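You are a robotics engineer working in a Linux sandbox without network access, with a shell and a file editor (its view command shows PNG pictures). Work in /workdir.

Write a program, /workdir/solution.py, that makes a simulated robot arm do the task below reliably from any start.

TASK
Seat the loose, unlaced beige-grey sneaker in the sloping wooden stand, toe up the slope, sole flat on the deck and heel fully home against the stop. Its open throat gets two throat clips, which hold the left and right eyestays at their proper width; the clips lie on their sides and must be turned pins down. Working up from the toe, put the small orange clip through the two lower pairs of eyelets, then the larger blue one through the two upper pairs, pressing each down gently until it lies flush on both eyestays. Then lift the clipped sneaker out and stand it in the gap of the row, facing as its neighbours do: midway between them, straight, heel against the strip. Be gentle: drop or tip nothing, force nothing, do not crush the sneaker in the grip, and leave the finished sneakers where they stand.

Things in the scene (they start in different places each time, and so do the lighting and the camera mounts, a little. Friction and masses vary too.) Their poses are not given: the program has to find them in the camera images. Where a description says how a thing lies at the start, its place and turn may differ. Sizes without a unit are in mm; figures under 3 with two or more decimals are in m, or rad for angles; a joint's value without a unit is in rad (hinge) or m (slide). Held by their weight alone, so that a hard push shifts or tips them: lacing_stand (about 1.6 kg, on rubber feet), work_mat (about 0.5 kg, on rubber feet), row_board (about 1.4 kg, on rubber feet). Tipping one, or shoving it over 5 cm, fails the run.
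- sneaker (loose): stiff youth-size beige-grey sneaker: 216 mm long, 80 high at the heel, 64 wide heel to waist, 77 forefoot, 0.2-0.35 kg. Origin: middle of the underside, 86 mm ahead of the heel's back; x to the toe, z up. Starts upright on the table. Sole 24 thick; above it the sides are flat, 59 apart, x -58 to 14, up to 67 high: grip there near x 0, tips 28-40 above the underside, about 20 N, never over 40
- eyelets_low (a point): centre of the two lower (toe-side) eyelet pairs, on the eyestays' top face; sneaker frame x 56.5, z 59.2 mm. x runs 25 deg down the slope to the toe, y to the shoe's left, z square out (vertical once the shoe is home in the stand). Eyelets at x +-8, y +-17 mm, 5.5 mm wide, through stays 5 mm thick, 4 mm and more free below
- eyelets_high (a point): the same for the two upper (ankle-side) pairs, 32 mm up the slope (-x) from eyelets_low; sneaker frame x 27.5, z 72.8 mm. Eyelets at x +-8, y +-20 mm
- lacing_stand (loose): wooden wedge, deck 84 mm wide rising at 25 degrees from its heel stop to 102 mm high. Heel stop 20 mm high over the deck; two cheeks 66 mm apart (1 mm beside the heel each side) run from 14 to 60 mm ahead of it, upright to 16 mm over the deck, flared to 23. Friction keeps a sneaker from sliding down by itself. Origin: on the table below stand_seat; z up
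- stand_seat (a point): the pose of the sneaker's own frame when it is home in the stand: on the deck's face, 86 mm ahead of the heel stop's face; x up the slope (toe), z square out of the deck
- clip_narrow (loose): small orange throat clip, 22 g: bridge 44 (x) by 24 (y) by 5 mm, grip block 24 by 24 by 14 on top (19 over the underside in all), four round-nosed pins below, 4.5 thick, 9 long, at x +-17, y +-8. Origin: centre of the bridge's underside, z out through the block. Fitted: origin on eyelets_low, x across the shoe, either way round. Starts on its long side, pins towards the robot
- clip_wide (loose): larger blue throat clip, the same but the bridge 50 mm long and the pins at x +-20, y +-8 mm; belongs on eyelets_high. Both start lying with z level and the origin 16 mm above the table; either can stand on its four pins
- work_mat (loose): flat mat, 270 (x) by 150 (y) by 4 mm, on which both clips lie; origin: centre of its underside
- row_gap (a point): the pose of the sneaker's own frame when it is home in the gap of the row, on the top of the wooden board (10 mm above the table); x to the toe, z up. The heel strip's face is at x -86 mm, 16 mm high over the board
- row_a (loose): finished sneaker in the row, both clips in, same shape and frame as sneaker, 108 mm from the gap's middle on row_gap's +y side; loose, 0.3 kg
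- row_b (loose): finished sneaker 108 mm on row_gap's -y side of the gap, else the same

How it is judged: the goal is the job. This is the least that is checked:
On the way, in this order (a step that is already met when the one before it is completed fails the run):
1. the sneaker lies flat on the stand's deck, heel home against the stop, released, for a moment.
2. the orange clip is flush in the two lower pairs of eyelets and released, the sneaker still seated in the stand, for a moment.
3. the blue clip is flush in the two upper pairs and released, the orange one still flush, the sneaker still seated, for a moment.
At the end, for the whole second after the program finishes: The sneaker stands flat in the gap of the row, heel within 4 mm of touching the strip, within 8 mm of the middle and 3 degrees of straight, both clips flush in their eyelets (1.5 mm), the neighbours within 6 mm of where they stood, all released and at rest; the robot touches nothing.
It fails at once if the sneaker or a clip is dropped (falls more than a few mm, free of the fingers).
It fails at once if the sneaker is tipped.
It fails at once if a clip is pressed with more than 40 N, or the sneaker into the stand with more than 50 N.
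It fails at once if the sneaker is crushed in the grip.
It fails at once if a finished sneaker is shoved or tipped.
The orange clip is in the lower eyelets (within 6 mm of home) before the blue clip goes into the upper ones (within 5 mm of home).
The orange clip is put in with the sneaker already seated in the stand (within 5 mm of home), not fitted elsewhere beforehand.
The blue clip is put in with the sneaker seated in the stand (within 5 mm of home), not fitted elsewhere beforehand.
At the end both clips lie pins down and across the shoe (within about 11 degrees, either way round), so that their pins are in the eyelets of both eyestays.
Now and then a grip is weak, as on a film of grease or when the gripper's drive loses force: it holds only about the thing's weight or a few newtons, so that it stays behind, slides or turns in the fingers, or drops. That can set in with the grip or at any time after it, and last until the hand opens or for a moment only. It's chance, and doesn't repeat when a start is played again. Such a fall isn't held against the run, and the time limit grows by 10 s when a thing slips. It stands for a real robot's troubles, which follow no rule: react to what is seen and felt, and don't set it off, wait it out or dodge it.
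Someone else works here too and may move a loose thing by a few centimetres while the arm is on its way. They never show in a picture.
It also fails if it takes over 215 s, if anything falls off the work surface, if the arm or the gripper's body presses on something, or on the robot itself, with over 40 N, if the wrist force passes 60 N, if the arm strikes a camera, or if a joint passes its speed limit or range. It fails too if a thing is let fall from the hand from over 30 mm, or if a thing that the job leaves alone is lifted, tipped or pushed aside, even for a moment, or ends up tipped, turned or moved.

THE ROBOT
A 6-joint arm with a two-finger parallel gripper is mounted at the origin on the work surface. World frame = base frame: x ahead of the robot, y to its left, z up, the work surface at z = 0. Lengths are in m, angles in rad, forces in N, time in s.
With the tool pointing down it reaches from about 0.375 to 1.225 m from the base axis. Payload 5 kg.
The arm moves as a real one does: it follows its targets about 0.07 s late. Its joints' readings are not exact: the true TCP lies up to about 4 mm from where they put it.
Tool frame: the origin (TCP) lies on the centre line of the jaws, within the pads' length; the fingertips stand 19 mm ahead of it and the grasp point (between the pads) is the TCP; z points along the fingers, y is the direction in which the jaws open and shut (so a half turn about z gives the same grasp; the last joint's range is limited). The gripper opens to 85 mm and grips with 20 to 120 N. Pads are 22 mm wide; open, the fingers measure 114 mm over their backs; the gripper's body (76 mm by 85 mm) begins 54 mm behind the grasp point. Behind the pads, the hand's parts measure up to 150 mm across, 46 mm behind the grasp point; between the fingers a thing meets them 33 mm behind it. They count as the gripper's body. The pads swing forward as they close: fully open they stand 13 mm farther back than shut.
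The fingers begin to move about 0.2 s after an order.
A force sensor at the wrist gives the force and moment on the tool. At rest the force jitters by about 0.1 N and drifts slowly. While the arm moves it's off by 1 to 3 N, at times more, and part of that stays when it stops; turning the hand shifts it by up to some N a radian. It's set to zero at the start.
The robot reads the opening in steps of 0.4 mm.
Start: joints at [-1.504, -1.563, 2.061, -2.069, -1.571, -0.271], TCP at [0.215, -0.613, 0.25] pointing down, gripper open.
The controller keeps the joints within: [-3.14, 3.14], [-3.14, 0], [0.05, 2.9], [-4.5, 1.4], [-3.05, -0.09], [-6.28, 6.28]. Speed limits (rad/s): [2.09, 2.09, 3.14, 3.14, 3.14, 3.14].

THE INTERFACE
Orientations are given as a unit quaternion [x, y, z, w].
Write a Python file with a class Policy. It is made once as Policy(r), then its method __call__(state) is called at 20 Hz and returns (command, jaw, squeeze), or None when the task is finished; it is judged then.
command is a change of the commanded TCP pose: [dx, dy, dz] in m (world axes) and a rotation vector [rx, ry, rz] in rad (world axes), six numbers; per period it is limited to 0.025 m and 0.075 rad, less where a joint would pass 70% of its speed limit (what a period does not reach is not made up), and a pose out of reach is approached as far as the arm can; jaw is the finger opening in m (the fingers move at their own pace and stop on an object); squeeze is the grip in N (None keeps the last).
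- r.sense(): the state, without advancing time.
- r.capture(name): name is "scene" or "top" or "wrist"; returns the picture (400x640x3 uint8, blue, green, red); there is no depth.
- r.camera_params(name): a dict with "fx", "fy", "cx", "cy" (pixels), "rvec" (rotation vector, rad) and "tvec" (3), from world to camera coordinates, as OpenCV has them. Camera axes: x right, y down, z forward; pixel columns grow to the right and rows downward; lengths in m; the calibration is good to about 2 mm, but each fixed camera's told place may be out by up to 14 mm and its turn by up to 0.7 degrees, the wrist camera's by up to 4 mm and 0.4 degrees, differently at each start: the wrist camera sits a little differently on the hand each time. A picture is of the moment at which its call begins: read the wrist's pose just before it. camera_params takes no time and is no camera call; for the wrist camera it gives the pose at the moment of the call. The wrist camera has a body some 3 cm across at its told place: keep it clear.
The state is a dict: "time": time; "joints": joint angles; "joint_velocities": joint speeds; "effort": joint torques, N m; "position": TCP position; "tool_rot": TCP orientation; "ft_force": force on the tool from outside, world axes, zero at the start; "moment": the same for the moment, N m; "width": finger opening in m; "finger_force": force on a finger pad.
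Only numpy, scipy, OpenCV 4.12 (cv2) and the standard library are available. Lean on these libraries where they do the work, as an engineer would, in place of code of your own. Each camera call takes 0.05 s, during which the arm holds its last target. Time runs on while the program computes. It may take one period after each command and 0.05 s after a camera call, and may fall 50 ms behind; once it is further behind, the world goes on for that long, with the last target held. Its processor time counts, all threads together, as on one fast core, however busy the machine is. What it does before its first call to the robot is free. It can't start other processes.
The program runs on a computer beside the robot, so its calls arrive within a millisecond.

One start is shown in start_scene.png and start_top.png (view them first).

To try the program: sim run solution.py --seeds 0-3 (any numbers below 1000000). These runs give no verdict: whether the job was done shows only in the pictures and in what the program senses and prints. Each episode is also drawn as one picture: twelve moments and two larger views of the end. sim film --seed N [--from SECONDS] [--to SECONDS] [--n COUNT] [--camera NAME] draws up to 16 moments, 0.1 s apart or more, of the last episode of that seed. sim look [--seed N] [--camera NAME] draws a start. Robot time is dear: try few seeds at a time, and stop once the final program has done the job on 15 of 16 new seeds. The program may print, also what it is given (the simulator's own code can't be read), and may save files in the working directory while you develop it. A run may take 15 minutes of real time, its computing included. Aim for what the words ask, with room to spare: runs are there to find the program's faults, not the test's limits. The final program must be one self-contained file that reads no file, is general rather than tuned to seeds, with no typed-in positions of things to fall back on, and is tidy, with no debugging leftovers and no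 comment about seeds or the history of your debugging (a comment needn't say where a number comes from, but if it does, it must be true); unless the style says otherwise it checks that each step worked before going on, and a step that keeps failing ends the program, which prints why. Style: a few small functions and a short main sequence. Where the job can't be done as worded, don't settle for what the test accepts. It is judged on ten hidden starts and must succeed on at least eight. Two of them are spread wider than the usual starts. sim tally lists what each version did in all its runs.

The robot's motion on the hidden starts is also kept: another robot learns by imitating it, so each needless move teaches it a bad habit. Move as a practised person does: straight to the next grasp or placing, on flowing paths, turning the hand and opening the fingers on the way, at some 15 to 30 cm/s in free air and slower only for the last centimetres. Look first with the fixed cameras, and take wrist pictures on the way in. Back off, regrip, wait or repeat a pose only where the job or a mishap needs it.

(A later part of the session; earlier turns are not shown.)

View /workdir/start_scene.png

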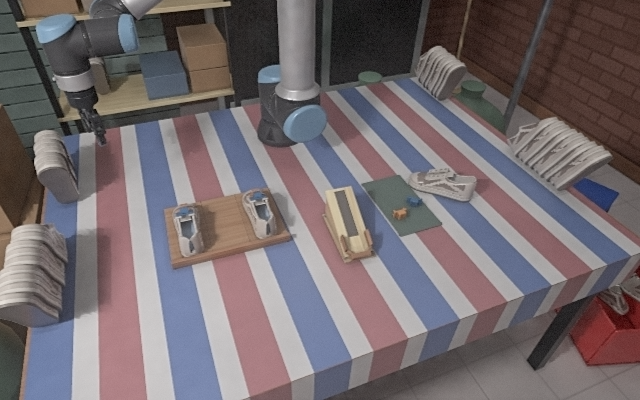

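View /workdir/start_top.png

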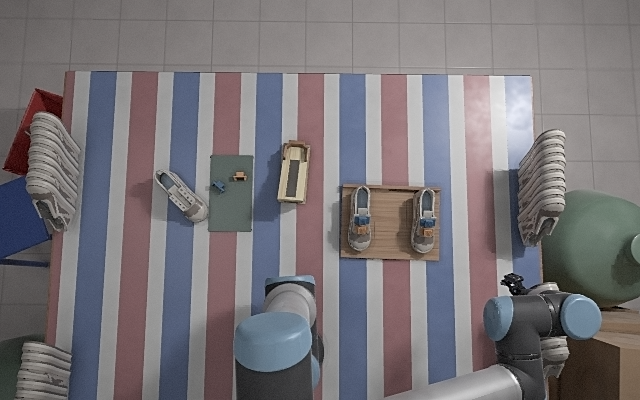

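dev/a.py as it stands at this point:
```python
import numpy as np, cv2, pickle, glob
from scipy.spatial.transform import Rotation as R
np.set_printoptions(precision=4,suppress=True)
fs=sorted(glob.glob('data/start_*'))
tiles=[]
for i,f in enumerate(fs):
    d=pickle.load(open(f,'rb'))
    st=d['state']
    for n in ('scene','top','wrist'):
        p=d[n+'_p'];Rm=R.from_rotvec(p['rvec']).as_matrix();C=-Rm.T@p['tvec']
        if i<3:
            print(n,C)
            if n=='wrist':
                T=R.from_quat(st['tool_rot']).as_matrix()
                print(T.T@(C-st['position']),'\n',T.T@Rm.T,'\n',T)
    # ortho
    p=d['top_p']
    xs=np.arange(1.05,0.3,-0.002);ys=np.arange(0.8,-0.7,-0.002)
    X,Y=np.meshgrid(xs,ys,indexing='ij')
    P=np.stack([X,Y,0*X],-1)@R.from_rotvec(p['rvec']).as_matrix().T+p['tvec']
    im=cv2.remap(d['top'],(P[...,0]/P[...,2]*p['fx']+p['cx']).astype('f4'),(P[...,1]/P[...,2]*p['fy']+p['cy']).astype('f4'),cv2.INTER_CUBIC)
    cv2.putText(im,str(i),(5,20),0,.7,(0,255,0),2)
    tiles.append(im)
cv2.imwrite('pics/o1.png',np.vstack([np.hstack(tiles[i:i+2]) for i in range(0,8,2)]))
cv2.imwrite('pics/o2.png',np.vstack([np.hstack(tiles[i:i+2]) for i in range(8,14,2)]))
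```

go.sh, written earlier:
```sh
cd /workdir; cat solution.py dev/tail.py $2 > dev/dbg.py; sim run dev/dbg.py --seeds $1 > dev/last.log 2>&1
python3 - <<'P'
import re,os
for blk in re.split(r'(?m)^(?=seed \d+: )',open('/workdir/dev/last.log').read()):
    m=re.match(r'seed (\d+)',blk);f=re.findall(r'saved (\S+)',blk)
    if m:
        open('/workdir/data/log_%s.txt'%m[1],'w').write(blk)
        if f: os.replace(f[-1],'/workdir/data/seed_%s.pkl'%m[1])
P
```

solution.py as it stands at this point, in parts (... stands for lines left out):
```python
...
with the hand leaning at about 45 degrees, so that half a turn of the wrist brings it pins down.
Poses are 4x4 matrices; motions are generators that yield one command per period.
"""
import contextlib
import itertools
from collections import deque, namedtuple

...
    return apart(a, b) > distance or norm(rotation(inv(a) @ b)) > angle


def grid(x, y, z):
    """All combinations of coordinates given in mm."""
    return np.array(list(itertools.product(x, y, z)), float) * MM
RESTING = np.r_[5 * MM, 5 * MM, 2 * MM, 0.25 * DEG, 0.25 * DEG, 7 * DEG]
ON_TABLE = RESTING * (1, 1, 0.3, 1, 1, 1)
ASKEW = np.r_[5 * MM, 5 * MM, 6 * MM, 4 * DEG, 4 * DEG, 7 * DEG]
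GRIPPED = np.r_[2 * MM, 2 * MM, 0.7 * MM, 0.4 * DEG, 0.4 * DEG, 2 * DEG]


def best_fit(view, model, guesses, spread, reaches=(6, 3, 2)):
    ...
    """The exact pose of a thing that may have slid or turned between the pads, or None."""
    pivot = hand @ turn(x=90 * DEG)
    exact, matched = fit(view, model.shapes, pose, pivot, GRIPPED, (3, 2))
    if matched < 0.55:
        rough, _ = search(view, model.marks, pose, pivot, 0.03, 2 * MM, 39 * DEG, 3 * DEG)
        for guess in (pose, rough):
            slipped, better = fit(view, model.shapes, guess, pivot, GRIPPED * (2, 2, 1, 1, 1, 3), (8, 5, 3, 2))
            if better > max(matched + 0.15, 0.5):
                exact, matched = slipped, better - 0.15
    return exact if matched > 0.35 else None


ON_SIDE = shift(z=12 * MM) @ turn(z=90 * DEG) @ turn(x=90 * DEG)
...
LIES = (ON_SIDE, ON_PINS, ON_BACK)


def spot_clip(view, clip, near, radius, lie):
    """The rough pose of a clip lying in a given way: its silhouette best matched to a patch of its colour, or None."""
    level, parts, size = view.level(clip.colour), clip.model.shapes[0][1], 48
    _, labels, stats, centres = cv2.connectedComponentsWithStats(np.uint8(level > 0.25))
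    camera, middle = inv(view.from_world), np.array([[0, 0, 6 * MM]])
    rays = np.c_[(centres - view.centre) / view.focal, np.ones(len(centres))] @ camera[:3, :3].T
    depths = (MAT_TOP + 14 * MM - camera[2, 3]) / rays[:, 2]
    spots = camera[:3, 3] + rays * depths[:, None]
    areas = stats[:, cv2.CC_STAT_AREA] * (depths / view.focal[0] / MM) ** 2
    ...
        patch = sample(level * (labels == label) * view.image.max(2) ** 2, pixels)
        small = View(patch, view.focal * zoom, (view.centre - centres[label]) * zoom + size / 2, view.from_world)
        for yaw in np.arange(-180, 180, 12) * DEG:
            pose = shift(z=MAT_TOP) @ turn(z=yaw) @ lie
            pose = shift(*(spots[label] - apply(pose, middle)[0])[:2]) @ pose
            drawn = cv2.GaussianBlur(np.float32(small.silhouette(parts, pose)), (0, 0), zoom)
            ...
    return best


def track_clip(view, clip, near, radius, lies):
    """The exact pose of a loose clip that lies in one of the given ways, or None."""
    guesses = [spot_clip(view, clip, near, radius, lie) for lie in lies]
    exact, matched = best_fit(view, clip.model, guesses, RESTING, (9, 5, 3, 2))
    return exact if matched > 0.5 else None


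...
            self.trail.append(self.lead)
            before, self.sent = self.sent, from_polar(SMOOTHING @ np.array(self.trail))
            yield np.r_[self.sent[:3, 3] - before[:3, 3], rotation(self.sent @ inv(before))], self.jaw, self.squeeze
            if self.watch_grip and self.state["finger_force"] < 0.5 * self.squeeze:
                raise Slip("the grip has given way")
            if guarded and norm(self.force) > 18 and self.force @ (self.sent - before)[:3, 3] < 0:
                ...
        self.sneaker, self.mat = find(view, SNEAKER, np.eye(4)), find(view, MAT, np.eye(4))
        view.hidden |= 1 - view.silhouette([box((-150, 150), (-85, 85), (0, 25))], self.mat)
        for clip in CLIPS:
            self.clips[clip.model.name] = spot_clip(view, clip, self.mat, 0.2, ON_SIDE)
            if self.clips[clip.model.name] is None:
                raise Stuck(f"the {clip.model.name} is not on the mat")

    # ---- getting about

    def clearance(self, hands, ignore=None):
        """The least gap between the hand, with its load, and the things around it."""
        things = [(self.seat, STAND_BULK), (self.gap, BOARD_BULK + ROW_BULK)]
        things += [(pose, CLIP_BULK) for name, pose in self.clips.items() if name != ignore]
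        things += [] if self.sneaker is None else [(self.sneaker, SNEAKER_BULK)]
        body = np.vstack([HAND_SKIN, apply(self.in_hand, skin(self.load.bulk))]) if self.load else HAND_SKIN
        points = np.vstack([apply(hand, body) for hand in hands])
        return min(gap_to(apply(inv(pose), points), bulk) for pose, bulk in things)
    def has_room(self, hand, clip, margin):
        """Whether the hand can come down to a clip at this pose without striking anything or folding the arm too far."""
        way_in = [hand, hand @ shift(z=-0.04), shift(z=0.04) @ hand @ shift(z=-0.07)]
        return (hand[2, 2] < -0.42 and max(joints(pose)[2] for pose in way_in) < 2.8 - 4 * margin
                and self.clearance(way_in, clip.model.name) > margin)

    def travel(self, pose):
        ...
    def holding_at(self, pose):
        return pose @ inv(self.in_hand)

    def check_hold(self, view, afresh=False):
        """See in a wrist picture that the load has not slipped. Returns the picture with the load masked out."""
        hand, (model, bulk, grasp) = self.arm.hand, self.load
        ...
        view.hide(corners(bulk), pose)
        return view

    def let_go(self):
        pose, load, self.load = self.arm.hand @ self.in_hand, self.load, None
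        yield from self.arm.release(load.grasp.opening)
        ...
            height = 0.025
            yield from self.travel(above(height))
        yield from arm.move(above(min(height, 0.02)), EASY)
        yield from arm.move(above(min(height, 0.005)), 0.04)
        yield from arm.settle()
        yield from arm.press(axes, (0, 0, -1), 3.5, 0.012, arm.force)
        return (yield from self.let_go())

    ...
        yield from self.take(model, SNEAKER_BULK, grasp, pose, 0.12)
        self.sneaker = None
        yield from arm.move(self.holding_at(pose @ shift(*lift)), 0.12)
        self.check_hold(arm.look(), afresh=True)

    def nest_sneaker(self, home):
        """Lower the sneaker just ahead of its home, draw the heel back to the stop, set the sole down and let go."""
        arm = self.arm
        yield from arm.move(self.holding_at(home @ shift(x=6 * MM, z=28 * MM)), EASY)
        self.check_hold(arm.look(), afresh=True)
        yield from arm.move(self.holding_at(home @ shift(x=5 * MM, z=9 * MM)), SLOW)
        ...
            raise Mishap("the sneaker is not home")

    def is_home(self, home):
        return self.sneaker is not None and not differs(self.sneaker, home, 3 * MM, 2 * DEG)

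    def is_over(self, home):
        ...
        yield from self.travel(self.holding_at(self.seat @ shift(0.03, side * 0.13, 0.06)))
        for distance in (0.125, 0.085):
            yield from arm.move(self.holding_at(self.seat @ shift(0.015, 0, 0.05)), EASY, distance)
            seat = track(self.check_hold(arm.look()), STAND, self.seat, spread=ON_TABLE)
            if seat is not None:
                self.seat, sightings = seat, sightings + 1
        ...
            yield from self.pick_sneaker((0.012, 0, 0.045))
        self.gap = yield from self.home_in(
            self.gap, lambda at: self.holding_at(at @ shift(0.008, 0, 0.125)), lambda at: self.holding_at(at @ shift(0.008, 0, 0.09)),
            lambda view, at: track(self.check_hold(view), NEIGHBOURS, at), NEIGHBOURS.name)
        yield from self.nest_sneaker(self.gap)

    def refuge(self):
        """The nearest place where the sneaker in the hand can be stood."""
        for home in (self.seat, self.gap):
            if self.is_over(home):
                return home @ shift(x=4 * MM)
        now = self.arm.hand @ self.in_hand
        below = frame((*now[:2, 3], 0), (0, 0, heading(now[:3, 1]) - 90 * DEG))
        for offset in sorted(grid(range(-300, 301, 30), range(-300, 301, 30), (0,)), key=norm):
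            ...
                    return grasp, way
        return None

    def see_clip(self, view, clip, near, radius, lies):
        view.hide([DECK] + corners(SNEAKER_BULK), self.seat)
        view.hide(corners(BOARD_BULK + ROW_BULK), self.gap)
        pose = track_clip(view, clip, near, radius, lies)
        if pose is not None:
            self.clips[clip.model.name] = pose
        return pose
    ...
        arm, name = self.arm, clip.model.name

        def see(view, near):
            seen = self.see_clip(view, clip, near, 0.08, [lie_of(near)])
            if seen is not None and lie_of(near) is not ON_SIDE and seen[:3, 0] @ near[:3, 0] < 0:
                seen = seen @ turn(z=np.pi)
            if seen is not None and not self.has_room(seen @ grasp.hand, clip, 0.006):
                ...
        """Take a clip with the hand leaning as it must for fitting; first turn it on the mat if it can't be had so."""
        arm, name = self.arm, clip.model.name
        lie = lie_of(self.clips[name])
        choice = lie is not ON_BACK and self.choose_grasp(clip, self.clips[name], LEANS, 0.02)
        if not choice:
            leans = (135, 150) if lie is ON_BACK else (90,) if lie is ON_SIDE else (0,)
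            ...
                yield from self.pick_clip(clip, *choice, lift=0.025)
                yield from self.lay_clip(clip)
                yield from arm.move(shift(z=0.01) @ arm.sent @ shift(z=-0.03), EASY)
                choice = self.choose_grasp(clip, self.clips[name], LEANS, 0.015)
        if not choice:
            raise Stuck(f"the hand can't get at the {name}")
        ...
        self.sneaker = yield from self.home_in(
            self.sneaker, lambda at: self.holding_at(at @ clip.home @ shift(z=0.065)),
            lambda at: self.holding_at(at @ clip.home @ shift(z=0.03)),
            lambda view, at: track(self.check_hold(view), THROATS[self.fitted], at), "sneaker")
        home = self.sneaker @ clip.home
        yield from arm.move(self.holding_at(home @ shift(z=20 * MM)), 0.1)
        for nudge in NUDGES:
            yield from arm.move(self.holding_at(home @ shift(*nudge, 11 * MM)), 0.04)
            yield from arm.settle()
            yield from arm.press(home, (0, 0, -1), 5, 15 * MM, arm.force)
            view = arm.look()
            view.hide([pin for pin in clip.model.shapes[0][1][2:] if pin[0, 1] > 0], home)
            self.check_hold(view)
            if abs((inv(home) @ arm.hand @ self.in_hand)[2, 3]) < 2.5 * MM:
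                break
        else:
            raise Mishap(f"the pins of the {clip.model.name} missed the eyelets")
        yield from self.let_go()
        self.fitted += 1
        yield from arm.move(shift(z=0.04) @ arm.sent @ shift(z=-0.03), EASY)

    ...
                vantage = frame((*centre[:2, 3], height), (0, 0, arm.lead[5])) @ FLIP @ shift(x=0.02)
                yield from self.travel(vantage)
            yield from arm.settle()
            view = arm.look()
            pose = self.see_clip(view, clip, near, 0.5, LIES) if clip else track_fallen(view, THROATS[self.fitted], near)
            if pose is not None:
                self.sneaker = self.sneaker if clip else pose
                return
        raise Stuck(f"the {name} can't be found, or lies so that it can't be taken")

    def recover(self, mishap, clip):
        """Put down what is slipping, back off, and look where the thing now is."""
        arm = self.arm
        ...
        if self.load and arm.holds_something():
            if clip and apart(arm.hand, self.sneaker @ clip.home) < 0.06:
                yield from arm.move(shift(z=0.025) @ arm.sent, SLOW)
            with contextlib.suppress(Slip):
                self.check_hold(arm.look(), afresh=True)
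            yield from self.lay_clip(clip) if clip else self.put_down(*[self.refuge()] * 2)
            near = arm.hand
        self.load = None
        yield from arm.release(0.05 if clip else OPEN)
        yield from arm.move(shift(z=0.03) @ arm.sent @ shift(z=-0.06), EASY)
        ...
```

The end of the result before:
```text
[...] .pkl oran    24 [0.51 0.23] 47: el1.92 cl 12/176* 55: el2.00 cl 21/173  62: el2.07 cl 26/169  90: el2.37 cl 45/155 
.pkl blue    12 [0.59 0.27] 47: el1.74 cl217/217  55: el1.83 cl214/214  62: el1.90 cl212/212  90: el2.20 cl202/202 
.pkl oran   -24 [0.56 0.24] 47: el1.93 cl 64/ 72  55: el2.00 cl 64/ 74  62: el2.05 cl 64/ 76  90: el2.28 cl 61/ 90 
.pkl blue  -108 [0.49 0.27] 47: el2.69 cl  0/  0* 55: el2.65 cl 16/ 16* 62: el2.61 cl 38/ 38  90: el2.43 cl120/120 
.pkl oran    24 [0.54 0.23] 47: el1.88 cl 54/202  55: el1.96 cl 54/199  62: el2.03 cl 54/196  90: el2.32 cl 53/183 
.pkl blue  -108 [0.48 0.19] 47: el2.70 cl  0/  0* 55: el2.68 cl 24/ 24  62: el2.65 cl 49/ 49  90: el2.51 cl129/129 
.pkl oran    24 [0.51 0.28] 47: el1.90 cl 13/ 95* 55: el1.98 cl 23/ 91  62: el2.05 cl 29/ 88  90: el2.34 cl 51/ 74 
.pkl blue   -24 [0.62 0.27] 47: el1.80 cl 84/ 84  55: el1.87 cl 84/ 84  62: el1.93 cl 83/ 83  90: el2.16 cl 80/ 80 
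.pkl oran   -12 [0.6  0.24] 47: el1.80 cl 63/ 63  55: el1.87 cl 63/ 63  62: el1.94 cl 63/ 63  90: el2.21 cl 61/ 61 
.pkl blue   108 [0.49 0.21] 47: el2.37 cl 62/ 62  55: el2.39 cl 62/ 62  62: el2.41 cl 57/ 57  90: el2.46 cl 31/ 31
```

```bash
cd /workdir && python3 - <<'E'
s=open('solution.py').read()
def rep(a,b,n=1):
    global s
    assert s.count(a)>=1,a
    assert n!=1 or s.count(a)==1,a
    s=s.replace(a,b)
rep('''def grid(x, y, z):''','''def halfway(a, b):
    step = inv(a) @ b
    return a @ frame(step[:3, 3] / 2, rotation(step) / 2)


def grid(x, y, z):''')
rep('''GRIPPED = np.r_[2 * MM, 2 * MM, 0.7 * MM, 0.4 * DEG, 0.4 * DEG, 2 * DEG]
''','''GRIPPED = np.r_[2 * MM, 2 * MM, 0.7 * MM, 0.4 * DEG, 0.4 * DEG, 0.5 * DEG]
SLIPPING = np.r_[4 * MM, 4 * MM, 0.7 * MM, 0.4 * DEG, 0.4 * DEG, 6 * DEG]
''')
rep('''    if matched < 0.55:
        rough, _ = search(view, model.marks, pose, pivot, 0.03, 2 * MM, 39 * DEG, 3 * DEG)
        for guess in (pose, rough):
            slipped, better = fit(view, model.shapes, guess, pivot, GRIPPED * (2, 2, 1, 1, 1, 3), (8, 5, 3, 2))
            if better > max(matched + 0.15, 0.5):
                exact, matched = slipped, better - 0.15
    return exact if matched > 0.35 else None
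''','''    for wide, enough in ((False, 0.72), (True, 0.55)):
        if matched < enough:
            guess = search(view, model.marks, pose, pivot, 0.03, 2 * MM, 39 * DEG, 3 * DEG)[0] if wide else pose
            slipped, better = fit(view, model.shapes, guess, pivot, SLIPPING, (8, 5, 3, 2))
            if better > max(matched + 0.12, 0.5):
                exact, matched = slipped, better
    return exact if matched > 0.35 else None
''')
rep('''def spot_clip(view, clip, near, radius, lie):
    """The rough pose of a clip lying in a given way: its silhouette best matched to a patch of its colour, or None."""''',
'''def spot_clip(view, clip, near, radius, lie, floor):
    """The rough pose of a clip that lies so on a floor: its silhouette best matched to a patch of its colour, or None."""''')
rep("depths = (MAT_TOP + 14 * MM","depths = (floor + 14 * MM")
rep("pose = shift(z=MAT_TOP) @ turn(z=yaw) @ lie","pose = shift(z=floor) @ turn(z=yaw) @ lie")
rep('''def track_clip(view, clip, near, radius, lies):
    """The exact pose of a loose clip that lies in one of the given ways, or None."""
    guesses = [spot_clip(view, clip, near, radius, lie) for lie in lies]
    exact, matched = best_fit(view, clip.model, guesses, RESTING, (9, 5, 3, 2))
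''','''def track_clip(view, clip, near, radius, lies, floor):
    """The exact pose of a loose clip that lies in one of the given ways, or None."""
    guesses = [spot_clip(view, clip, near, radius, lie, floor) for lie in lies]
    exact, matched = best_fit(view, clip.model, guesses, ASKEW if floor > SEAT_HEIGHT else RESTING, (9, 5, 3, 2))
''')
rep("< 0.5 * self.squeeze","< 0.75 * self.squeeze")
rep("spot_clip(view, clip, self.mat, 0.2, ON_SIDE)","spot_clip(view, clip, self.mat, 0.2, ON_SIDE, MAT_TOP)")
rep('''    def clearance(self, hands, ignore=None):
        """The least gap between the hand, with its load, and the things around it."""
        things = [(self.seat, STAND_BULK), (self.gap, BOARD_BULK + ROW_BULK)]
        things += [(pose, CLIP_BULK) for name, pose in self.clips.items() if name != ignore]
        things += [] if self.sneaker is None else [(self.sneaker, SNEAKER_BULK)]
''','''    def clearance(self, hands, ignore=()):
        """The least gap between the hand, with its load, and the things around it."""
        things = [(self.seat, STAND_BULK), (self.gap, BOARD_BULK + ROW_BULK)]
        things += [(pose, CLIP_BULK) for name, pose in self.clips.items() if name not in ignore]
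        things += [] if self.sneaker is None or "sneaker" in ignore else [(self.sneaker, SNEAKER_BULK)]
''')
rep('''        return (hand[2, 2] < -0.42 and max(joints(pose)[2] for pose in way_in) < 2.8 - 4 * margin
                and self.clearance(way_in, clip.model.name) > margin)''','''        ignore = [clip.model.name] + ["sneaker"] * bool(hand[2, 3] > 2 * SEAT_HEIGHT)
        return (hand[2, 2] < -0.42 and max(joints(pose)[2] for pose in way_in) < 2.8 - 4 * margin
                and self.clearance(way_in, ignore) > margin)''')
a=s.index("    def check_hold(");b=s.index("    def let_go(")
s=s[:a]+'''    def has_slipped(self, view):
        """Update the load's pose in the hand from a wrist picture, and mask the load out of the picture."""
        hand, (model, bulk, _) = self.arm.hand, self.load
        thought, middle = hand @ self.in_hand, shift(*model.marks[0][2].mean(0))
        seen = track_held(view, model, thought, hand)
        slipped = seen is None or differs(thought @ middle, seen @ middle, 3 * MM, 4 * DEG)
        if seen is not None:
            self.in_hand = inv(hand) @ (seen if slipped else halfway(thought, seen))
        view.hide(corners(bulk), hand @ self.in_hand)
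        return slipped

    def check_hold(self, view):
        if self.has_slipped(view):
            raise Slip(f"the {self.load.model.name} has slipped in the fingers")
        return view

'''+s[b:]
rep("self.check_hold(arm.look(), afresh=True)","self.check_hold(arm.look())",0)
rep('''above(min(height, 0.005)), 0.04)
        yield from arm.settle()
        yield from arm.press(axes, (0, 0, -1), 3.5, 0.012, arm.force)''','''above(min(height, 0.007)), 0.04)
        yield from arm.settle()
        yield from arm.press(axes, (0, 0, -1), 3.5, 0.015, arm.force)''')
rep('''        return self.sneaker is not None and not differs(self.sneaker, home, 3 * MM, 2 * DEG)''',
'''        return (self.sneaker is not None and not differs(self.sneaker, home, 5 * MM, 2.5 * DEG)
                and (inv(home) @ self.sneaker)[0, 3] < 2.5 * MM)''')
rep('''    def refuge(self):
        """The nearest place where the sneaker in the hand can be stood."""
        for home in (self.seat, self.gap):
            if self.is_over(home):
                return home @ shift(x=4 * MM)
''','''    def refuge(self, view):
        """The nearest place where the sneaker in the hand can be stood."""
        if self.is_over(self.seat):
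            return self.seat @ shift(x=5 * MM)
        if self.is_over(self.gap):
            gap = track(view, NEIGHBOURS, self.gap)
            return (self.gap if gap is None else gap) @ shift(x=8 * MM)
''')
rep('''    def see_clip(self, view, clip, near, radius, lies):
        view.hide([DECK] + corners(SNEAKER_BULK), self.seat)
        view.hide(corners(BOARD_BULK + ROW_BULK), self.gap)
        pose = track_clip(view, clip, near, radius, lies)
''','''    def see_clip(self, view, clip, near, radius, lies, floor):
        if floor < SEAT_HEIGHT:
            view.hide([DECK] + corners(SNEAKER_BULK), self.seat)
        view.hide(corners(BOARD_BULK + ROW_BULK), self.gap)
        pose = track_clip(view, clip, near, radius, lies, floor)
''')
rep('''            seen = self.see_clip(view, clip, near, 0.08, [lie_of(near)])
            if seen is not None and lie_of(near) is not ON_SIDE''','''            lie = lie_of(near)
            seen = self.see_clip(view, clip, near, 0.08, [lie], near[2, 3] - lie[2, 3])
            if seen is not None and lie is not ON_SIDE''')
rep("self.choose_grasp(clip, self.clips[name], LEANS, 0.02)","self.choose_grasp(clip, self.clips[name], LEANS, 0.013)")
rep("self.choose_grasp(clip, self.clips[name], LEANS, 0.015)","self.choose_grasp(clip, self.clips[name], LEANS, 0.01)")
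rep('''            self.check_hold(view)
            if abs((inv(home) @ arm.hand @ self.in_hand)[2, 3]) < 2.5 * MM:
                break
''','''            slipped = self.has_slipped(view)
            if not differs(arm.hand @ self.in_hand, home, 3 * MM, 5 * DEG):
                break
            if slipped:
                raise Slip(f"the {clip.model.name} has slipped in the fingers")
''')
rep('''            pose = self.see_clip(view, clip, near, 0.5, LIES) if clip else track_fallen(view, THROATS[self.fitted], near)
            if pose is not None:
                self.sneaker = self.sneaker if clip else pose
                return
''','''            if clip:
                home = self.sneaker @ clip.home
                if any(self.see_clip(view, clip, at, radius, LIES, floor) is not None
                       for at, radius, floor in ((home, 0.05, home[2, 3]), (near, 0.5, MAT_TOP))):
                    return
            elif (pose := track_fallen(view, THROATS[self.fitted], near)) is not None:
                self.sneaker = pose
                return
''')
rep('''            with contextlib.suppress(Slip):
                self.check_hold(arm.look())
            yield from self.lay_clip(clip) if clip else self.put_down(*[self.refuge()] * 2)
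            near = arm.hand
''','''            view = arm.look()
            self.has_slipped(view)
            if clip:
                yield from self.lay_clip(clip)
            else:
                place = self.refuge(view)
                yield from self.put_down(place, place)
            near = arm.hand
''')
rep("import contextlib\n","")
open('solution.py','w').write(s)
E
cat > dev/extra1.py <<'E'

_g2=Arm.grip
def _g3(s,w,q):
    if w>.055:
        yield from s.tick(10); s.look(); print('%.2f pre-grip v%d'%(_t(),len(_G['views'])-1))
    yield from _g2(s,w,q)
    if w>.055:
        s.look(); print('%.2f post-grip v%d'%(_t(),len(_G['views'])-1))
Arm.grip=_g3
E
bash dev/go.sh 3,7,8,9 dev/extra1.py; cat dev/last.log
```

```text
seed 3: ran (56.5 s, 0.7 s of it while the program computed)
  peaks (forces smoothed over 0.04 s; joint_speed as a share of its limit): {'wrist_N': 16.75, 'joint_speed': 0.57}; upsets: ['sneaker was moved 25 mm at 4.8 s']
  printed:
    5.53  track sneaker v2 s1.00 q0.83 [-35.5  10.5   0.7] [ 0. -0.  3.] z0.7 51ms
    5.83  track sneaker v3 s1.00 q0.83 [-0.  -0.1  0.1] [ 0.  0. -0.] z0.8 39ms
    6.23  track sneaker v4 s1.00 q0.87 [-0.1 -0.1 -0.1] [ 0.   0.1 -0.1] z0.7 49ms
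    7.28 pre-grip v5
    8.03  grip w58.4 f29.9 off [ 0.  -0.1 -0.1] [ 0.  0. -0.] F [-0.2 -0.   1.7] q [ 0.6 -1.2  2.1 -2.4 -1.6  1.4]
    8.03 post-grip v6
    8.3 s: the grip has given way
    8.73  held sneaker v7 s1.00 q0.77 [-0.5  0.8 -2.2] [ 0.6  0.7 -0.3] 11ms
    10.23  press (0, 0, -1) True moved [ 0.   0.2 -4.2] F [-0.3 -1.   5.1] lag [ 0.  -0.  -0.3]
    12.07  track sneaker v9 s1.00 q0.85 [ 1.1 -0.9 -1.3] [-0.7 -1.   0.2] z1.0 51ms
    12.53  track sneaker v10 s1.00 q0.87 [ 0.  -0.1 -0.4] [ 0.  -0.1  0.1] z0.6 43ms
    13.57 pre-grip v11
    14.32  grip w58.8 f29.6 off [ 0.  -0.1 -0.1] [0. 0. 0.] F [-0.2  0.3  1.4] q [ 0.6 -1.2  2.1 -2.4 -1.6  1.4]
    14.32 post-grip v12
    14.88  held sneaker v13 s1.00 q0.91 [-0.2  0.5  0.5] [ 0.4  0.4 -0.3] 11ms
    17.12  held sneaker v14 s1.00 q0.89 [-0.2  0.5  0.3] [ 0.3  0.3 -0.2] 11ms
    17.12  track stand v14 s0.90 q0.95 [-3.  -8.3  1.4] [-1.7  0.  -3.7] z50.0 43ms
    17.38  held sneaker v15 s0.90 q0.92 [-0.   0.4  0.2] [ 0.2  0.1 -0.1] 11ms
    17.38  track stand v15 s0.86 q0.95 [-0.1 -0.3  0.1] [0.1 0.  0.2] z50.0 43ms
    17.88  held sneaker v16 s0.86 q0.93 [-0.1  0.2  0.2] [ 0.1  0.2 -0.1] 7ms
    19.52  press (-1, 0, 0) True moved [-4.8 -0.  -0.1] F [4.3 0.5 0.8] lag [-0.5  0.1  0.2]
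    19.73  press (0, 0, -1) True moved [-0.1  0.1 -0.9] F [ 8.9 -0.6  6.2] lag [-0.2  0.  -0.2]
    20.57  track sneaker v17 s1.00 q0.89 [ 0.8 -0.6 -3.4] [0.2 0.2 0.4] z49.7 50ms
    22.02  see orange clip v18 s1.00 q0.75 [ 8.4 -0.   2.2] [-0. -2.  0.] z16.0 50ms
    22.52  see orange clip v19 s1.00 q0.81 [ 0.2 -0.6 -0.7] [-0.   0.1  0. ] z15.3 47ms
    23.77  grip w22.5 f39.5 off [-0.   0.  -0.1] [-0. -0.  0.] F [-0.  -0.3  3. ] q [ 0.3 -1.2  2.1 -1.8 -1.6  3. ]
    23.9 s: the grip has given way
    24.32  held orange clip v20 s1.00 q0.79 [-0.1  1.7  0.5] [ 0.  -0.1  0. ] 7ms
    27.23  press (0, 0, -1) True moved [  0.1   0.1 -10.1] F [-0.7  0.6  6.1] lag [-0.1 -0.  -0.3]
    28.73  see orange clip v21 s1.00 q0.00 None 8ms
    28.73  see orange clip v21 s1.00 q0.84 [17.6 -0.6 21.4] [-94.2 -94.1  49. ] z16.6 123ms
    29.05  see orange clip v22 s1.00 q0.85 [-0.1  0.4  0.1] [ 0.  -0.1 -0. ] z16.9 43ms
    29.55  see orange clip v23 s1.00 q0.84 [ 0.2 -0.4 -0.2] [-0.   0.2 -0. ] z16.6 45ms
    30.75  grip w22.5 f39.0 off [ 0.  -0.  -0.1] [ 0. -0.  0.] F [-0.   0.7  2.6] q [ 0.5 -1.2  2.1 -1.8 -2.   2.7]
    31.00  held orange clip v24 s1.00 q0.79 [ 0.   0.3 -0. ] [-0.1 -0.1 -0. ] 7ms
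    32.90  held orange clip v25 s1.00 q0.88 [-0.   0.4  0.1] [-0.1 -0.1 -0.1] 3ms
    32.90  track sneaker v25 s1.00 q0.97 [-0.5  0.1  0.8] [-0.   0.1 -0.3] z50.3 47ms
    33.20  held orange clip v26 s1.00 q0.91 [ 0.  -0.2 -0. ] [-0.4 -0.1 -0. ] 8ms
    33.20  track sneaker v26 s1.00 q0.96 [-0.1  0.2 -0.2] [ 0.  -0.1  0. ] z50.1 43ms
    35.40  press (0, 0, -1) True moved [  0.1   0.1 -11.3] F [-0.9 -0.1 11.9] lag [-0.  -0.  -0.7]
    35.40  held orange clip v27 s1.00 q0.81 [ 0.  -1.  -0.4] [ 0.1  0.1 -0. ] 7ms
    37.55  see blue clip v28 s1.00 q0.87 [ -4.3   0.3 -10.4] [-0.  -2.7 -0. ] z16.3 43ms
    38.10  see blue clip v29 s1.00 q0.91 [ 0.1 -0.5 -0.1] [-0.   0.2  0.1] z15.9 46ms
    39.30  grip w22.5 f39.9 off [ 0.1  0.  -0. ] [-0.  0. -0.] F [-1.9 -1.4  3.2] q [-0.3 -1.3  2.6 -2.9 -0.8 -1.5]
    39.55  held blue clip v30 s1.00 q0.85 [0.1 0.6 0. ] [-0.3 -0.   0.1] 8ms
    41.10  held blue clip v31 s1.00 q0.91 [-0.   0.9  0.2] [-0.1 -0.2 -0.1] 7ms
    41.10  track sneaker v31 s0.62 q0.96 [ 0.5 -0.6  0.6] [-0.2 -0.2 -0.1] z50.8 48ms
    41.40  held blue clip v32 s0.62 q0.98 [-0.1  0.5  0.1] [-0.1 -0.1 -0. ] 8ms
    41.40  track sneaker v32 s0.88 q0.93 [-0.2  0.4 -0.6] [0.1 0.  0.1] z50.2 43ms
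    43.60  press (0, 0, -1) True moved [  0.    0.  -11.2] F [-0.7 -0.4  9. ] lag [-0.   0.  -0.6]
    43.60  held blue clip v33 s0.88 q0.83 [-0.1  0.4  0.1] [-0.1 -0.1 -0.1] 3ms
    46.80  track sneaker v34 s1.00 q0.80 [-0.1  0.2 -1.2] [0.2 0.  0.2] z49.1 43ms
    47.25  track sneaker v35 s1.00 q0.90 [ 0.  -0.   0.2] [ 0.1  0.1 -0. ] z49.3 45ms
    48.30 pre-grip v36
    49.05  grip w58.8 f28.2 off [-0.  -0.  -0.1] [ 0. -0.  0.] F [ 0.  -0.1  2.4] q [-0.4 -1.5  2.3 -2.  -1.8 -3.6]
    49.05 post-grip v37
    49.50  held sneaker v38 s1.00 q0.81 [-0.3  0.1  1.1] [ 0.2  0.6 -0.2] 7ms
    51.05  held sneaker v39 s1.00 q0.85 [ 0.5 -0.3  1. ] [-0.1  0.4  0.1] 13ms
    51.05  track row v39 s0.65 q0.76 [  1.7 -20.7   1. ] [ 0.  -0.1 -0.8] z11.0 46ms
    51.40  held sneaker v40 s0.65 q0.80 [-0.   0.6  0.8] [-0.   0.4 -0. ] 11ms
    51.40  track row v40 s1.00 q0.74 [-0.2 -0.4 -0.1] [-0.   0.1 -0. ] z10.9 49ms
    51.85  held sneaker v41 s1.00 q0.84 [-0.2  0.4  0.5] [ 0.1  0.3 -0.1] 11ms
    53.45  press (-1, 0, 0) True moved [-4.4 -0.  -0.1] F [5.8 0.4 1.2] lag [-0.7  0.2  0.3]
    53.90  press (0, 0, -1) True moved [ 0.2  0.  -2.9] F [ 8.9 -0.7  6.8] lag [-0.5  0.2 -0.1]
    54.75  track sneaker v42 s1.00 q0.84 [ 0.3 -0.2 -1.5] [-0.   0.1  0.3] z10.2 31ms
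    saved /workdir/data/run_208951469020.pkl
seed 7: ran (51.73 s, 0.47 s of it while the program computed)
  peaks (forces smoothed over 0.04 s; joint_speed as a share of its limit): {'wrist_N': 12.4, 'joint_speed': 0.47}
  printed:
    5.55  track sneaker v2 s1.00 q0.86 [ 8.4 -6.6 -0.2] [0.1 0.1 0.7] z-0.2 54ms
    6.00  track sneaker v3 s1.00 q0.90 [ 0.2  0.2 -0.2] [-0.1  0.  -0. ] z-0.4 56ms
    7.05 pre-grip v4
    7.80  grip w58.8 f29.7 off [-0.1 -0.  -0.1] [-0. -0.  0.] F [ 0.1 -0.9  2.1] q [ 0.6 -1.3  2.1 -2.5 -1.6  3. ]
    7.80 post-grip v5
    8.35  held sneaker v6 s1.00 q0.81 [-0.1  0.3  0.8] [ 0.1  0.3 -0.1] 11ms
    10.10  held sneaker v7 s1.00 q0.95 [-0.1  0.5  0.8] [ 0.3  0.3 -0.1] 14ms
    10.10  track stand v7 s0.89 q0.91 [ 2.4 -4.7 -1.2] [-0.5  0.1 -1. ] z49.9 53ms
    10.40  held sneaker v8 s0.89 q0.95 [-0.1  0.4  0.5] [ 0.2  0.3 -0.1] 11ms
    10.40  track stand v8 s0.72 q0.97 [-0.2 -0.2  0.7] [0.  0.  0.2] z50.5 35ms
    10.90  held sneaker v9 s0.72 q0.95 [0.  0.3 0.2] [ 0.2  0.  -0.1] 16ms
    12.40  press (-1, 0, 0) True moved [-3.9  0.   0. ] F [3.3 0.3 0.7] lag [-0.6  0.1  0.2]
    12.80  press (0, 0, -1) True moved [-0.2  0.1 -2.3] F [ 8.8 -0.7  7.3] lag [-0.1  0.  -0.2]
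    13.65  track sneaker v10 s1.00 q0.94 [ 0.6 -0.8 -3. ] [0.1 0.3 0.3] z49.6 43ms
    14.40  see orange clip v11 s1.00 q0.85 [ 1.1 -0.6 -5. ] [ 0.   9.8 -0. ] z15.4 47ms
    14.95  see orange clip v12 s1.00 q0.77 [-0.1  0.4 -0.2] [-0.   0.1  0. ] z15.8 43ms
    16.15  grip w22.5 f39.6 off [-0.   0.  -0.1] [-0. -0.  0.] F [-0.5 -1.6  2.7] q [-0.  -1.1  1.9 -1.8 -1.4  3.3]
    16.45  held orange clip v13 s1.00 q0.86 [-0.1  0.3  0. ] [-0.  -0.3 -0. ] 3ms
    19.25  held orange clip v14 s1.00 q0.85 [0.1 1.1 0.1] [-0.2 -0.2  0. ] 7ms
    19.25  track sneaker v14 s0.98 q0.89 [0.1 0.5 0.1] [ 0.2 -0.1 -0.1] z49.7 51ms
    19.55  held orange clip v15 s0.98 q0.86 [-0.  -0.1 -0.2] [-0.  -0.2  0. ] 8ms
    19.55  track sneaker v15 s1.00 q0.95 [-0.3 -0.1  0.4] [ 0. -0.  0.] z49.9 47ms
    21.75  press (0, 0, -1) True moved [  0.    0.  -11.2] F [-0.3 -0.7 10.8] lag [-0.  -0.  -0.6]
    21.75  held orange clip v16 s1.00 q0.76 [ 0.1 -0.8 -0.3] [ 0.1 -0.   0.1] 7ms
    24.85  see blue clip v17 s1.00 q0.72 [ 3.7  0.4 -1.2] [-0.  -0.7  0. ] z16.4 47ms
    25.35  see blue clip v18 s1.00 q0.85 [-0.2  0.2 -0.2] [-0.  -0.3  0. ] z16.6 43ms
    26.55  grip w22.5 f39.1 off [-0.   0.  -0.2] [ 0. -0.  0.] F [ 0.3 -1.   2.5] q [ 0.2 -1.1  2.  -1.7 -1.6  3.1]
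    26.80  held blue clip v19 s1.00 q0.91 [-0.1  0.4 -0.2] [ 0.1 -0.   0.1] 7ms
    27.2 s: the grip has given way
    27.60  held blue clip v20 s1.00 q0.91 [ 0.   0.  -0.2] [-0.4 -0.  -0. ] 7ms
    30.40  press (0, 0, -1) True moved [  0.1   0.  -10.9] F [-0.7  0.2  6.8] lag [-0.1 -0.  -0.5]
    31.90  see blue clip v21 s1.00 q0.00 None 7ms
    31.90  see blue clip v21 s1.00 q0.80 [15.9  0.1 24.8] [-99.8 -99.7  43.4] z16.1 120ms
    32.17  see blue clip v22 s1.00 q0.82 [-0.1  0.9  0.4] [ 0.   0.1 -0. ] z17.0 48ms
    32.67  see blue clip v23 s1.00 q0.77 [-0.   0.  -0.1] [-0.  -0.5  0. ] z17.0 51ms
    33.88  grip w22.5 f39.1 off [-0.  -0.  -0.2] [ 0. -0.  0.] F [ 0.4 -0.1  2.2] q [ 0.2 -1.1  1.9 -1.7 -1.8  2.9]
    34.17  held blue clip v24 s1.00 q0.82 [-0.3  0.2 -0.1] [-0.2  0.2  0.2] 7ms
    36.42  held blue clip v25 s1.00 q0.97 [-0.1 -0.1 -0.3] [-0.2  0.2  0.2] 7ms
    36.42  track sneaker v25 s1.00 q0.91 [ 0.5 -0.1  0.2] [-0.  -0.2  0.1] z50.3 47ms
    36.73  held blue clip v26 s1.00 q0.93 [ 0.  -0.1 -0.1] [-0.2  0.2  0. ] 7ms
    36.73  track sneaker v26 s0.99 q0.93 [-0.  -0.  -0.1] [-0.  0. -0.] z50.2 47ms
    38.98  press (0, 0, -1) True moved [  0.    0.1 -11.1] F [-0.6 -0.1  9.4] lag [-0.  -0.  -0.6]
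    38.98  held blue clip v27 s0.99 q0.90 [0.1 0.4 0.2] [-0.1 -0.  -0.1] 8ms
    42.17  track sneaker v28 s1.00 q0.78 [-0.7 -0.6 -2.6] [-0.1  0.2  0.1] z47.5 50ms
    42.62  track sneaker v29 s1.00 q0.82 [ 0.1  0.4 -0.2] [ 0.   0.  -0.1] z47.4 39ms
    43.67 pre-grip v30
    44.42  grip w58.8 f29.2 off [-0.  -0.  -0.1] [ 0. -0.  0.] F [-0.6 -1.2  1.4] q [-0.1 -1.2  1.9 -1.9 -1.7  2.9]
    44.42 post-grip v31
    44.88  held sneaker v32 s1.00 q0.84 [-0.7  0.1  2.5] [-0.1  1.  -0. ] 11ms
    46.27  held sneaker v33 s1.00 q0.91 [ 0.5 -0.   2.3] [-0.1  0.5  0.1] 11ms
    46.27  track row v33 s0.50 q0.79 [6.9 2.2 0.5] [-0.1  0.1  0.5] z10.5 47ms
    46.58  held sneaker v34 s0.50 q0.85 [0.1 0.3 1.4] [-0.1  0.4  0.2] 11ms
    46.58  track row v34 s0.92 q0.86 [ 0.7 -0.3  0.2] [-0.1 -0.1  0.3] z10.7 48ms
    47.02  held sneaker v35 s0.92 q0.87 [-0.   0.2  0.7] [-0.1  0.2  0. ] 7ms
    48.67  press (-1, 0, 0) True moved [-4.7 -0.  -0.1] F [ 5.5 -0.1  1. ] lag [-0.9  0.1  0.3]
    49.12  press (0, 0, -1) True moved [ 0.1 -0.  -2.8] F [10.3 -0.3  7.8] lag [-0.6  0.2 -0. ]
    49.98  track sneaker v36 s1.00 q0.82 [ 0.7 -0.1 -0.5] [ 0.1 -0.   0.1] z11.1 35ms
    saved /workdir/data/run_208845837887.pkl
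seed 8: ran (43.43 s, 0.38 s of it while the program computed)
  peaks (forces smoothed over 0.04 s; joint_speed as a share of its limit): {'wrist_N': 16.63, 'joint_speed': 0.49}; upsets: ['sneaker was moved 16 mm at 4.8 s']
  printed:
    5.03  track sneaker v2 s1.00 q0.66 [-17.1  -9.7   0.3] [-0.1  0.  -6.2] z0.3 51ms
    5.48  track sneaker v3 s1.00 q0.90 [ 0.3  1.2 -1.1] [ 0.1 -0.   0.1] z-0.8 47ms
    6.53 pre-grip v4
    7.28  grip w58.8 f30.1 off [-0.1 -0.1 -0.1] [ 0. -0. -0.] F [-0.3  1.8  1.7] q [ 0.4 -1.3  2.2 -2.5 -1.6  2.8]
    7.28 post-grip v5
    7.83  held sneaker v6 s1.00 q0.83 [0.4 0.3 1.1] [ 0.   0.1 -0.1] 15ms
    9.18  held sneaker v7 s1.00 q0.89 [-0.1  0.5  1.1] [ 0.3  0.3 -0.1] 11ms
    9.18  track stand v7 s0.86 q0.97 [ 1.4 -6.7  0. ] [-1.7  0.1 -3.5] z50.6 47ms
    9.48  held sneaker v8 s0.86 q0.92 [-0.2  0.3  0.7] [ 0.2  0.3 -0.1] 15ms
    9.48  track stand v8 s0.70 q0.97 [-0.4 -0.1  0.3] [ 0.1 -0.   0.1] z50.7 43ms
    9.98  held sneaker v9 s0.70 q0.86 [-0.2  0.1  0.3] [ 0.   0.2 -0. ] 11ms
    11.58  press (-1, 0, 0) True moved [-4.5 -0.  -0. ] F [4.8 0.1 1.3] lag [-0.7  0.   0.2]
    11.98  press (0, 0, -1) True moved [-0.2  0.  -2.2] F [ 9.  -0.5  7.2] lag [-0.2  0.  -0.1]
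    12.83  track sneaker v10 s1.00 q0.89 [ 0.7 -0.6 -2.1] [0.  0.4 0.3] z50.4 53ms
    13.58  see orange clip v11 s1.00 q0.90 [ 7.4  0.7 -6.5] [0.  8.7 0. ] z16.7 39ms
    14.13  see orange clip v12 s1.00 q0.86 [-1.   0.  -0.6] [-0. -0. -0.] z16.7 44ms
    15.33  grip w22.5 f39.2 off [-0.   0.  -0.1] [-0. -0. -0.] F [1.2 2.5 3. ] q [-0.  -1.1  1.9 -1.7 -1.4  3.3]
    15.58  held orange clip v13 s1.00 q0.95 [-0.  -0.5 -0.3] [ 0.1 -0.1 -0. ] 3ms
    18.18  held orange clip v14 s1.00 q0.96 [ 0.2  0.2 -0.1] [0.1 0.1 0.1] 11ms
    18.18  track sneaker v14 s1.00 q0.90 [-0.1  0.6 -0.9] [ 0.3 -0.2  0.3] z49.6 55ms
    18.48  held orange clip v15 s1.00 q0.88 [0.1 0.4 0. ] [-0.1 -0.1 -0.1] 7ms
    18.48  track sneaker v15 s1.00 q0.92 [-0.5  0.1  0.3] [-0.   0.  -0.2] z49.7 43ms
    20.63  press (0, 0, -1) True moved [  0.    0.  -11.1] F [ 0.  -0.4 12. ] lag [ 0.   0.  -0.7]
    20.63  held orange clip v16 s1.00 q0.91 [-0.  -1.2 -0.3] [-0.2 -0.  -0.1] 8ms
    23.48  see blue clip v17 s1.00 q0.69 [ 9.1  0.4 -0.1] [-0.1 -4.4  0. ] z16.4 49ms
    23.98  see blue clip v18 s1.00 q0.73 [-0.2 -0.2 -0.7] [0.  0.3 0. ] z16.2 46ms
    25.18  grip w22.5 f39.5 off [-0.  -0.  -0.1] [-0. -0. -0.] F [0.8 3.1 3.3] q [ 0.2 -1.2  2.  -1.7 -1.7  3. ]
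    25.43  held blue clip v19 s1.00 q0.90 [-0.1  0.4 -0.2] [-0.2  0.1 -0. ] 7ms
    27.68  held blue clip v20 s1.00 q0.89 [0.1 0.4 0.1] [-0.2  0.   0.1] 8ms
    27.68  track sneaker v20 s0.99 q0.87 [0.4 0.  0.2] [ 0.  -0.2  0.2] z50.0 40ms
    27.98  held blue clip v21 s0.99 q0.90 [0.  0.6 0.2] [-0.2 -0.   0.1] 3ms
    27.98  track sneaker v21 s0.98 q0.85 [-0.1 -0.1 -0.3] [-0.1 -0.  -0.3] z49.7 43ms
    30.08  press (0, 0, -1) True moved [ -0.    0.  -10.6] F [-0.1 -0.8  5.2] lag [ 0.   0.  -0.6]
    30.08  held blue clip v22 s0.98 q0.94 [ 0.  -0.9 -0.4] [-0.2 -0.1 -0.1] 8ms
    33.28  track sneaker v23 s1.00 q0.86 [ 0.  -1.1 -1.6] [-0.2  0.1 -0.1] z48.3 35ms
    33.73  track sneaker v24 s1.00 q0.86 [-0.   0.3 -1. ] [0.1 0.1 0.3] z47.4 31ms
    34.78 pre-grip v25
    35.53  grip w58.8 f29.3 off [-0.  -0.  -0.1] [ 0. -0.  0.] F [0.3 2.6 2.9] q [-0.2 -1.5  2.3 -1.9 -1.6  3. ]
    35.53 post-grip v26
    35.98  held sneaker v27 s1.00 q0.86 [-0.2 -0.1  2.3] [-0.3  0.3 -0.1] 11ms
    37.78  held sneaker v28 s1.00 q0.90 [1.1 0.2 1. ] [-0.1 -0.1 -0.1] 11ms
    37.78  track row v28 s0.71 q0.68 [  0.4 -17.1   0.3] [-0.3  0.   1.3] z10.3 55ms
    38.08  held sneaker v29 s0.71 q0.86 [0.4 0.2 0.7] [-0.   0.1  0. ] 11ms
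    38.08  track row v29 s0.99 q0.81 [ 0.4 -1.   0.4] [-0.2 -0.1  0.2] z10.7 51ms
    38.53  held sneaker v30 s0.99 q0.90 [ 0.2 -0.2  0.3] [-0.2  0.1  0.1] 8ms
    40.13  press (-1, 0, 0) True moved [-4.2  0.  -0. ] F [5.1 0.3 1.1] lag [-0.8  0.2  0.3]
    40.83  press (0, 0, -1) True moved [-0.   0.1 -4.5] F [ 4.  -2.8 10. ] lag [-0.3  0.1 -0.2]
    41.68  track sneaker v31 s1.00 q0.89 [0.2 0.2 1.4] [ 0.5 -0.   0.2] z11.2 43ms
    saved /workdir/data/run_200324099865.pkl
seed 9: ran (43.93 s, 0.38 s of it while the program computed)
  peaks (forces smoothed over 0.04 s; joint_speed as a share of its limit): {'wrist_N': 13.32, 'joint_speed': 0.51}; upsets: ['sneaker was moved 22 mm at 4.7 s']
  printed:
    4.92  track sneaker v2 s1.00 q0.68 [-12.9  -8.9   0.3] [ 0.  -0.1 -6.6] z0.3 51ms
    5.38  track sneaker v3 s1.00 q0.90 [-0.1  0.9 -0.4] [0.  0.1 0.1] z-0.1 43ms
    6.42 pre-grip v4
    7.17  grip w58.8 f29.7 off [-0.1 -0.  -0.1] [ 0. -0.  0.] F [-1.1 -0.8  1.6] q [ 0.4 -1.3  2.2 -2.5 -1.6  3.1]
    7.17 post-grip v5
    7.72  held sneaker v6 s1.00 q0.89 [-0.2  0.4  0.6] [ 0.2 -0.  -0.1] 8ms
    9.38  held sneaker v7 s1.00 q0.85 [-0.2  0.2  0.4] [ 0.2  0.1 -0. ] 11ms
    9.38  track stand v7 s0.94 q0.97 [12.7  8.1 -5.4] [-1.8  0.1 -3.7] z50.5 45ms
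    9.72  held sneaker v8 s0.94 q0.84 [-0.2  0.1  0.3] [ 0.1  0.1 -0. ] 11ms
    9.72  track stand v8 s0.88 q0.97 [-0.2 -0.2  0.2] [0.1 0.  0.2] z50.7 39ms
    10.22  held sneaker v9 s0.88 q0.83 [-0.1  0.1  0. ] [ 0.  0. -0.] 11ms
    11.88  press (-1, 0, 0) True moved [-4.9  0.  -0. ] F [4.8 0.2 1.3] lag [-0.6  0.   0.2]
    12.38  press (0, 0, -1) True moved [-0.2  0.  -2.9] F [ 9.4 -0.7  7.9] lag [-0.1  0.  -0.3]
    13.22  track sneaker v10 s1.00 q0.89 [ 0.6 -0.5 -1.4] [0.1 0.2 0.3] z50.4 47ms
    14.68  see orange clip v11 s1.00 q0.87 [  1.2   0.4 -17. ] [0.  1.7 0. ] z16.4 43ms
    15.22  see orange clip v12 s1.00 q0.72 [-0.8 -0.3 -0.1] [-0.   0.3  0. ] z16.0 43ms
    16.43  grip w22.5 f40.2 off [-0.  -0.  -0.1] [ 0. -0.  0.] F [-1.2 -0.4  3.4] q [ 0.2 -1.2  2.  -1.8 -1.7  2.9]
    16.68  held orange clip v13 s1.00 q0.68 [ 0.2 -0.4  0.5] [ 0.1 -0.2  0. ] 24ms
    18.73  held orange clip v14 s1.00 q0.90 [0.1 1.1 0.6] [-0.1 -0.2  0.1] 8ms
    18.73  track sneaker v14 s0.98 q0.94 [-1.   0.8 -0.1] [0.3 0.2 0.2] z49.8 47ms
    19.02  held orange clip v15 s0.98 q0.92 [ 0.1 -0.1  0.1] [-0.1 -0.1  0. ] 11ms
    19.02  track sneaker v15 s1.00 q0.93 [-0.3 -0.  -0.2] [ 0.   0.1 -0.2] z49.5 47ms
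    21.18  press (0, 0, -1) True moved [  0.    0.  -10.9] F [0.2 0.6 8.4] lag [-0.   0.  -0.6]
    21.18  held orange clip v16 s1.00 q0.75 [ 0.1 -0.5  0.1] [-0.3 -0.   0. ] 8ms
    24.07  see blue clip v17 s1.00 q0.73 [  0.   -0.1 -16.8] [-0.   3.5  0. ] z15.9 43ms
    24.62  see blue clip v18 s1.00 q0.79 [-1.   0.2 -0.2] [ 0.   0.3 -0. ] z16.0 54ms
    25.82  grip w22.5 f39.6 off [-0.  -0.  -0.2] [ 0. -0.  0.] F [-0.4 -0.4  2.2] q [ 0.2 -1.   1.8 -1.6 -1.6  3.1]
    26.07  held blue clip v19 s1.00 q0.79 [ 0.1 -0.3  0.4] [0. 0. 0.] 8ms
    28.32  held blue clip v20 s1.00 q0.94 [0.  1.  0.6] [0.  0.3 0.2] 7ms
    28.32  track sneaker v20 s0.94 q0.88 [ 1. -0.  0.] [-0.1 -0.5  0.2] z49.9 47ms
    28.62  held blue clip v21 s0.94 q0.94 [-0.   0.3  0.2] [0.1 0.2 0.1] 8ms
    28.62  track sneaker v21 s0.95 q0.90 [-0.2 -0.1 -0.3] [ 0.1 -0.1 -0.2] z49.6 43ms
    30.82  press (0, 0, -1) True moved [  0.    0.  -10.8] F [-0.8 -1.  11. ] lag [-0.  -0.  -0.5]
    30.82  held blue clip v22 s0.95 q0.67 [ 0.1 -0.4 -0.1] [-0.1  0.  -0.1] 15ms
    34.02  track sneaker v23 s0.98 q0.69 [ 0.5 -0.8  0. ] [-0.1 -0.  -0. ] z49.8 39ms
    34.42  track sneaker v24 s0.99 q0.80 [-0.   0.1 -1.5] [-0.1  0.  -0.1] z48.4 39ms
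    35.48 pre-grip v25
    36.23  grip w58.8 f28.9 off [-0.  -0.1 -0.1] [ 0. -0.  0.] F [-2.  -0.6  1.8] q [-0.3 -1.3  2.  -1.9 -1.6  3. ]
    36.23 post-grip v26
    36.67  held sneaker v27 s0.99 q0.85 [-0.5 -0.2  2.2] [-0.4  0.3  0.1] 16ms
    38.17  held sneaker v28 s0.99 q0.94 [0.6 0.1 1.2] [0.  0.2 0.2] 11ms
    38.17  track row v28 s0.36 q0.61 None 59ms
    38.38  held sneaker v29 s0.36 q0.91 [0.4 0.7 0.5] [ 0.2  0.  -0.1] 11ms
    38.38  track row v29 s0.65 q0.83 [12.9  8.3  0.8] [-0.1 -0.2  1.6] z10.8 61ms
    38.67  held sneaker v30 s0.65 q0.87 [0.3 0.3 0.2] [ 0.1 -0.  -0. ] 11ms
    38.67  track row v30 s0.82 q0.84 [-0.1 -0.5 -0.3] [0.  0.1 0. ] z10.5 55ms
    39.12  held sneaker v31 s0.82 q0.90 [0.1 0.4 0.2] [ 0.2  0.  -0. ] 7ms
    40.73  press (-1, 0, 0) True moved [-4.5 -0.   0. ] F [3.8 0.2 0.9] lag [-0.8  0.1  0.2]
    41.33  press (0, 0, -1) True moved [-0.2  0.1 -3.7] F [ 7.3 -4.1 13.5] lag [-0.2  0.  -0.2]
    42.17  track sneaker v32 s0.98 q0.85 [ 0.2 -0.1  0.4] [ 0.1 -0.1  0.1] z11.1 39ms
    saved /workdir/data/run_202769665859.pkl
seed 3 drawn, picture: /workdir/pics/film_35_3.png
seed 7 drawn, picture: /workdir/pics/film_35_7.png
seed 8 drawn, picture: /workdir/pics/film_35_8.png
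seed 9 drawn, picture: /workdir/pics/film_35_9.png
4 run
```

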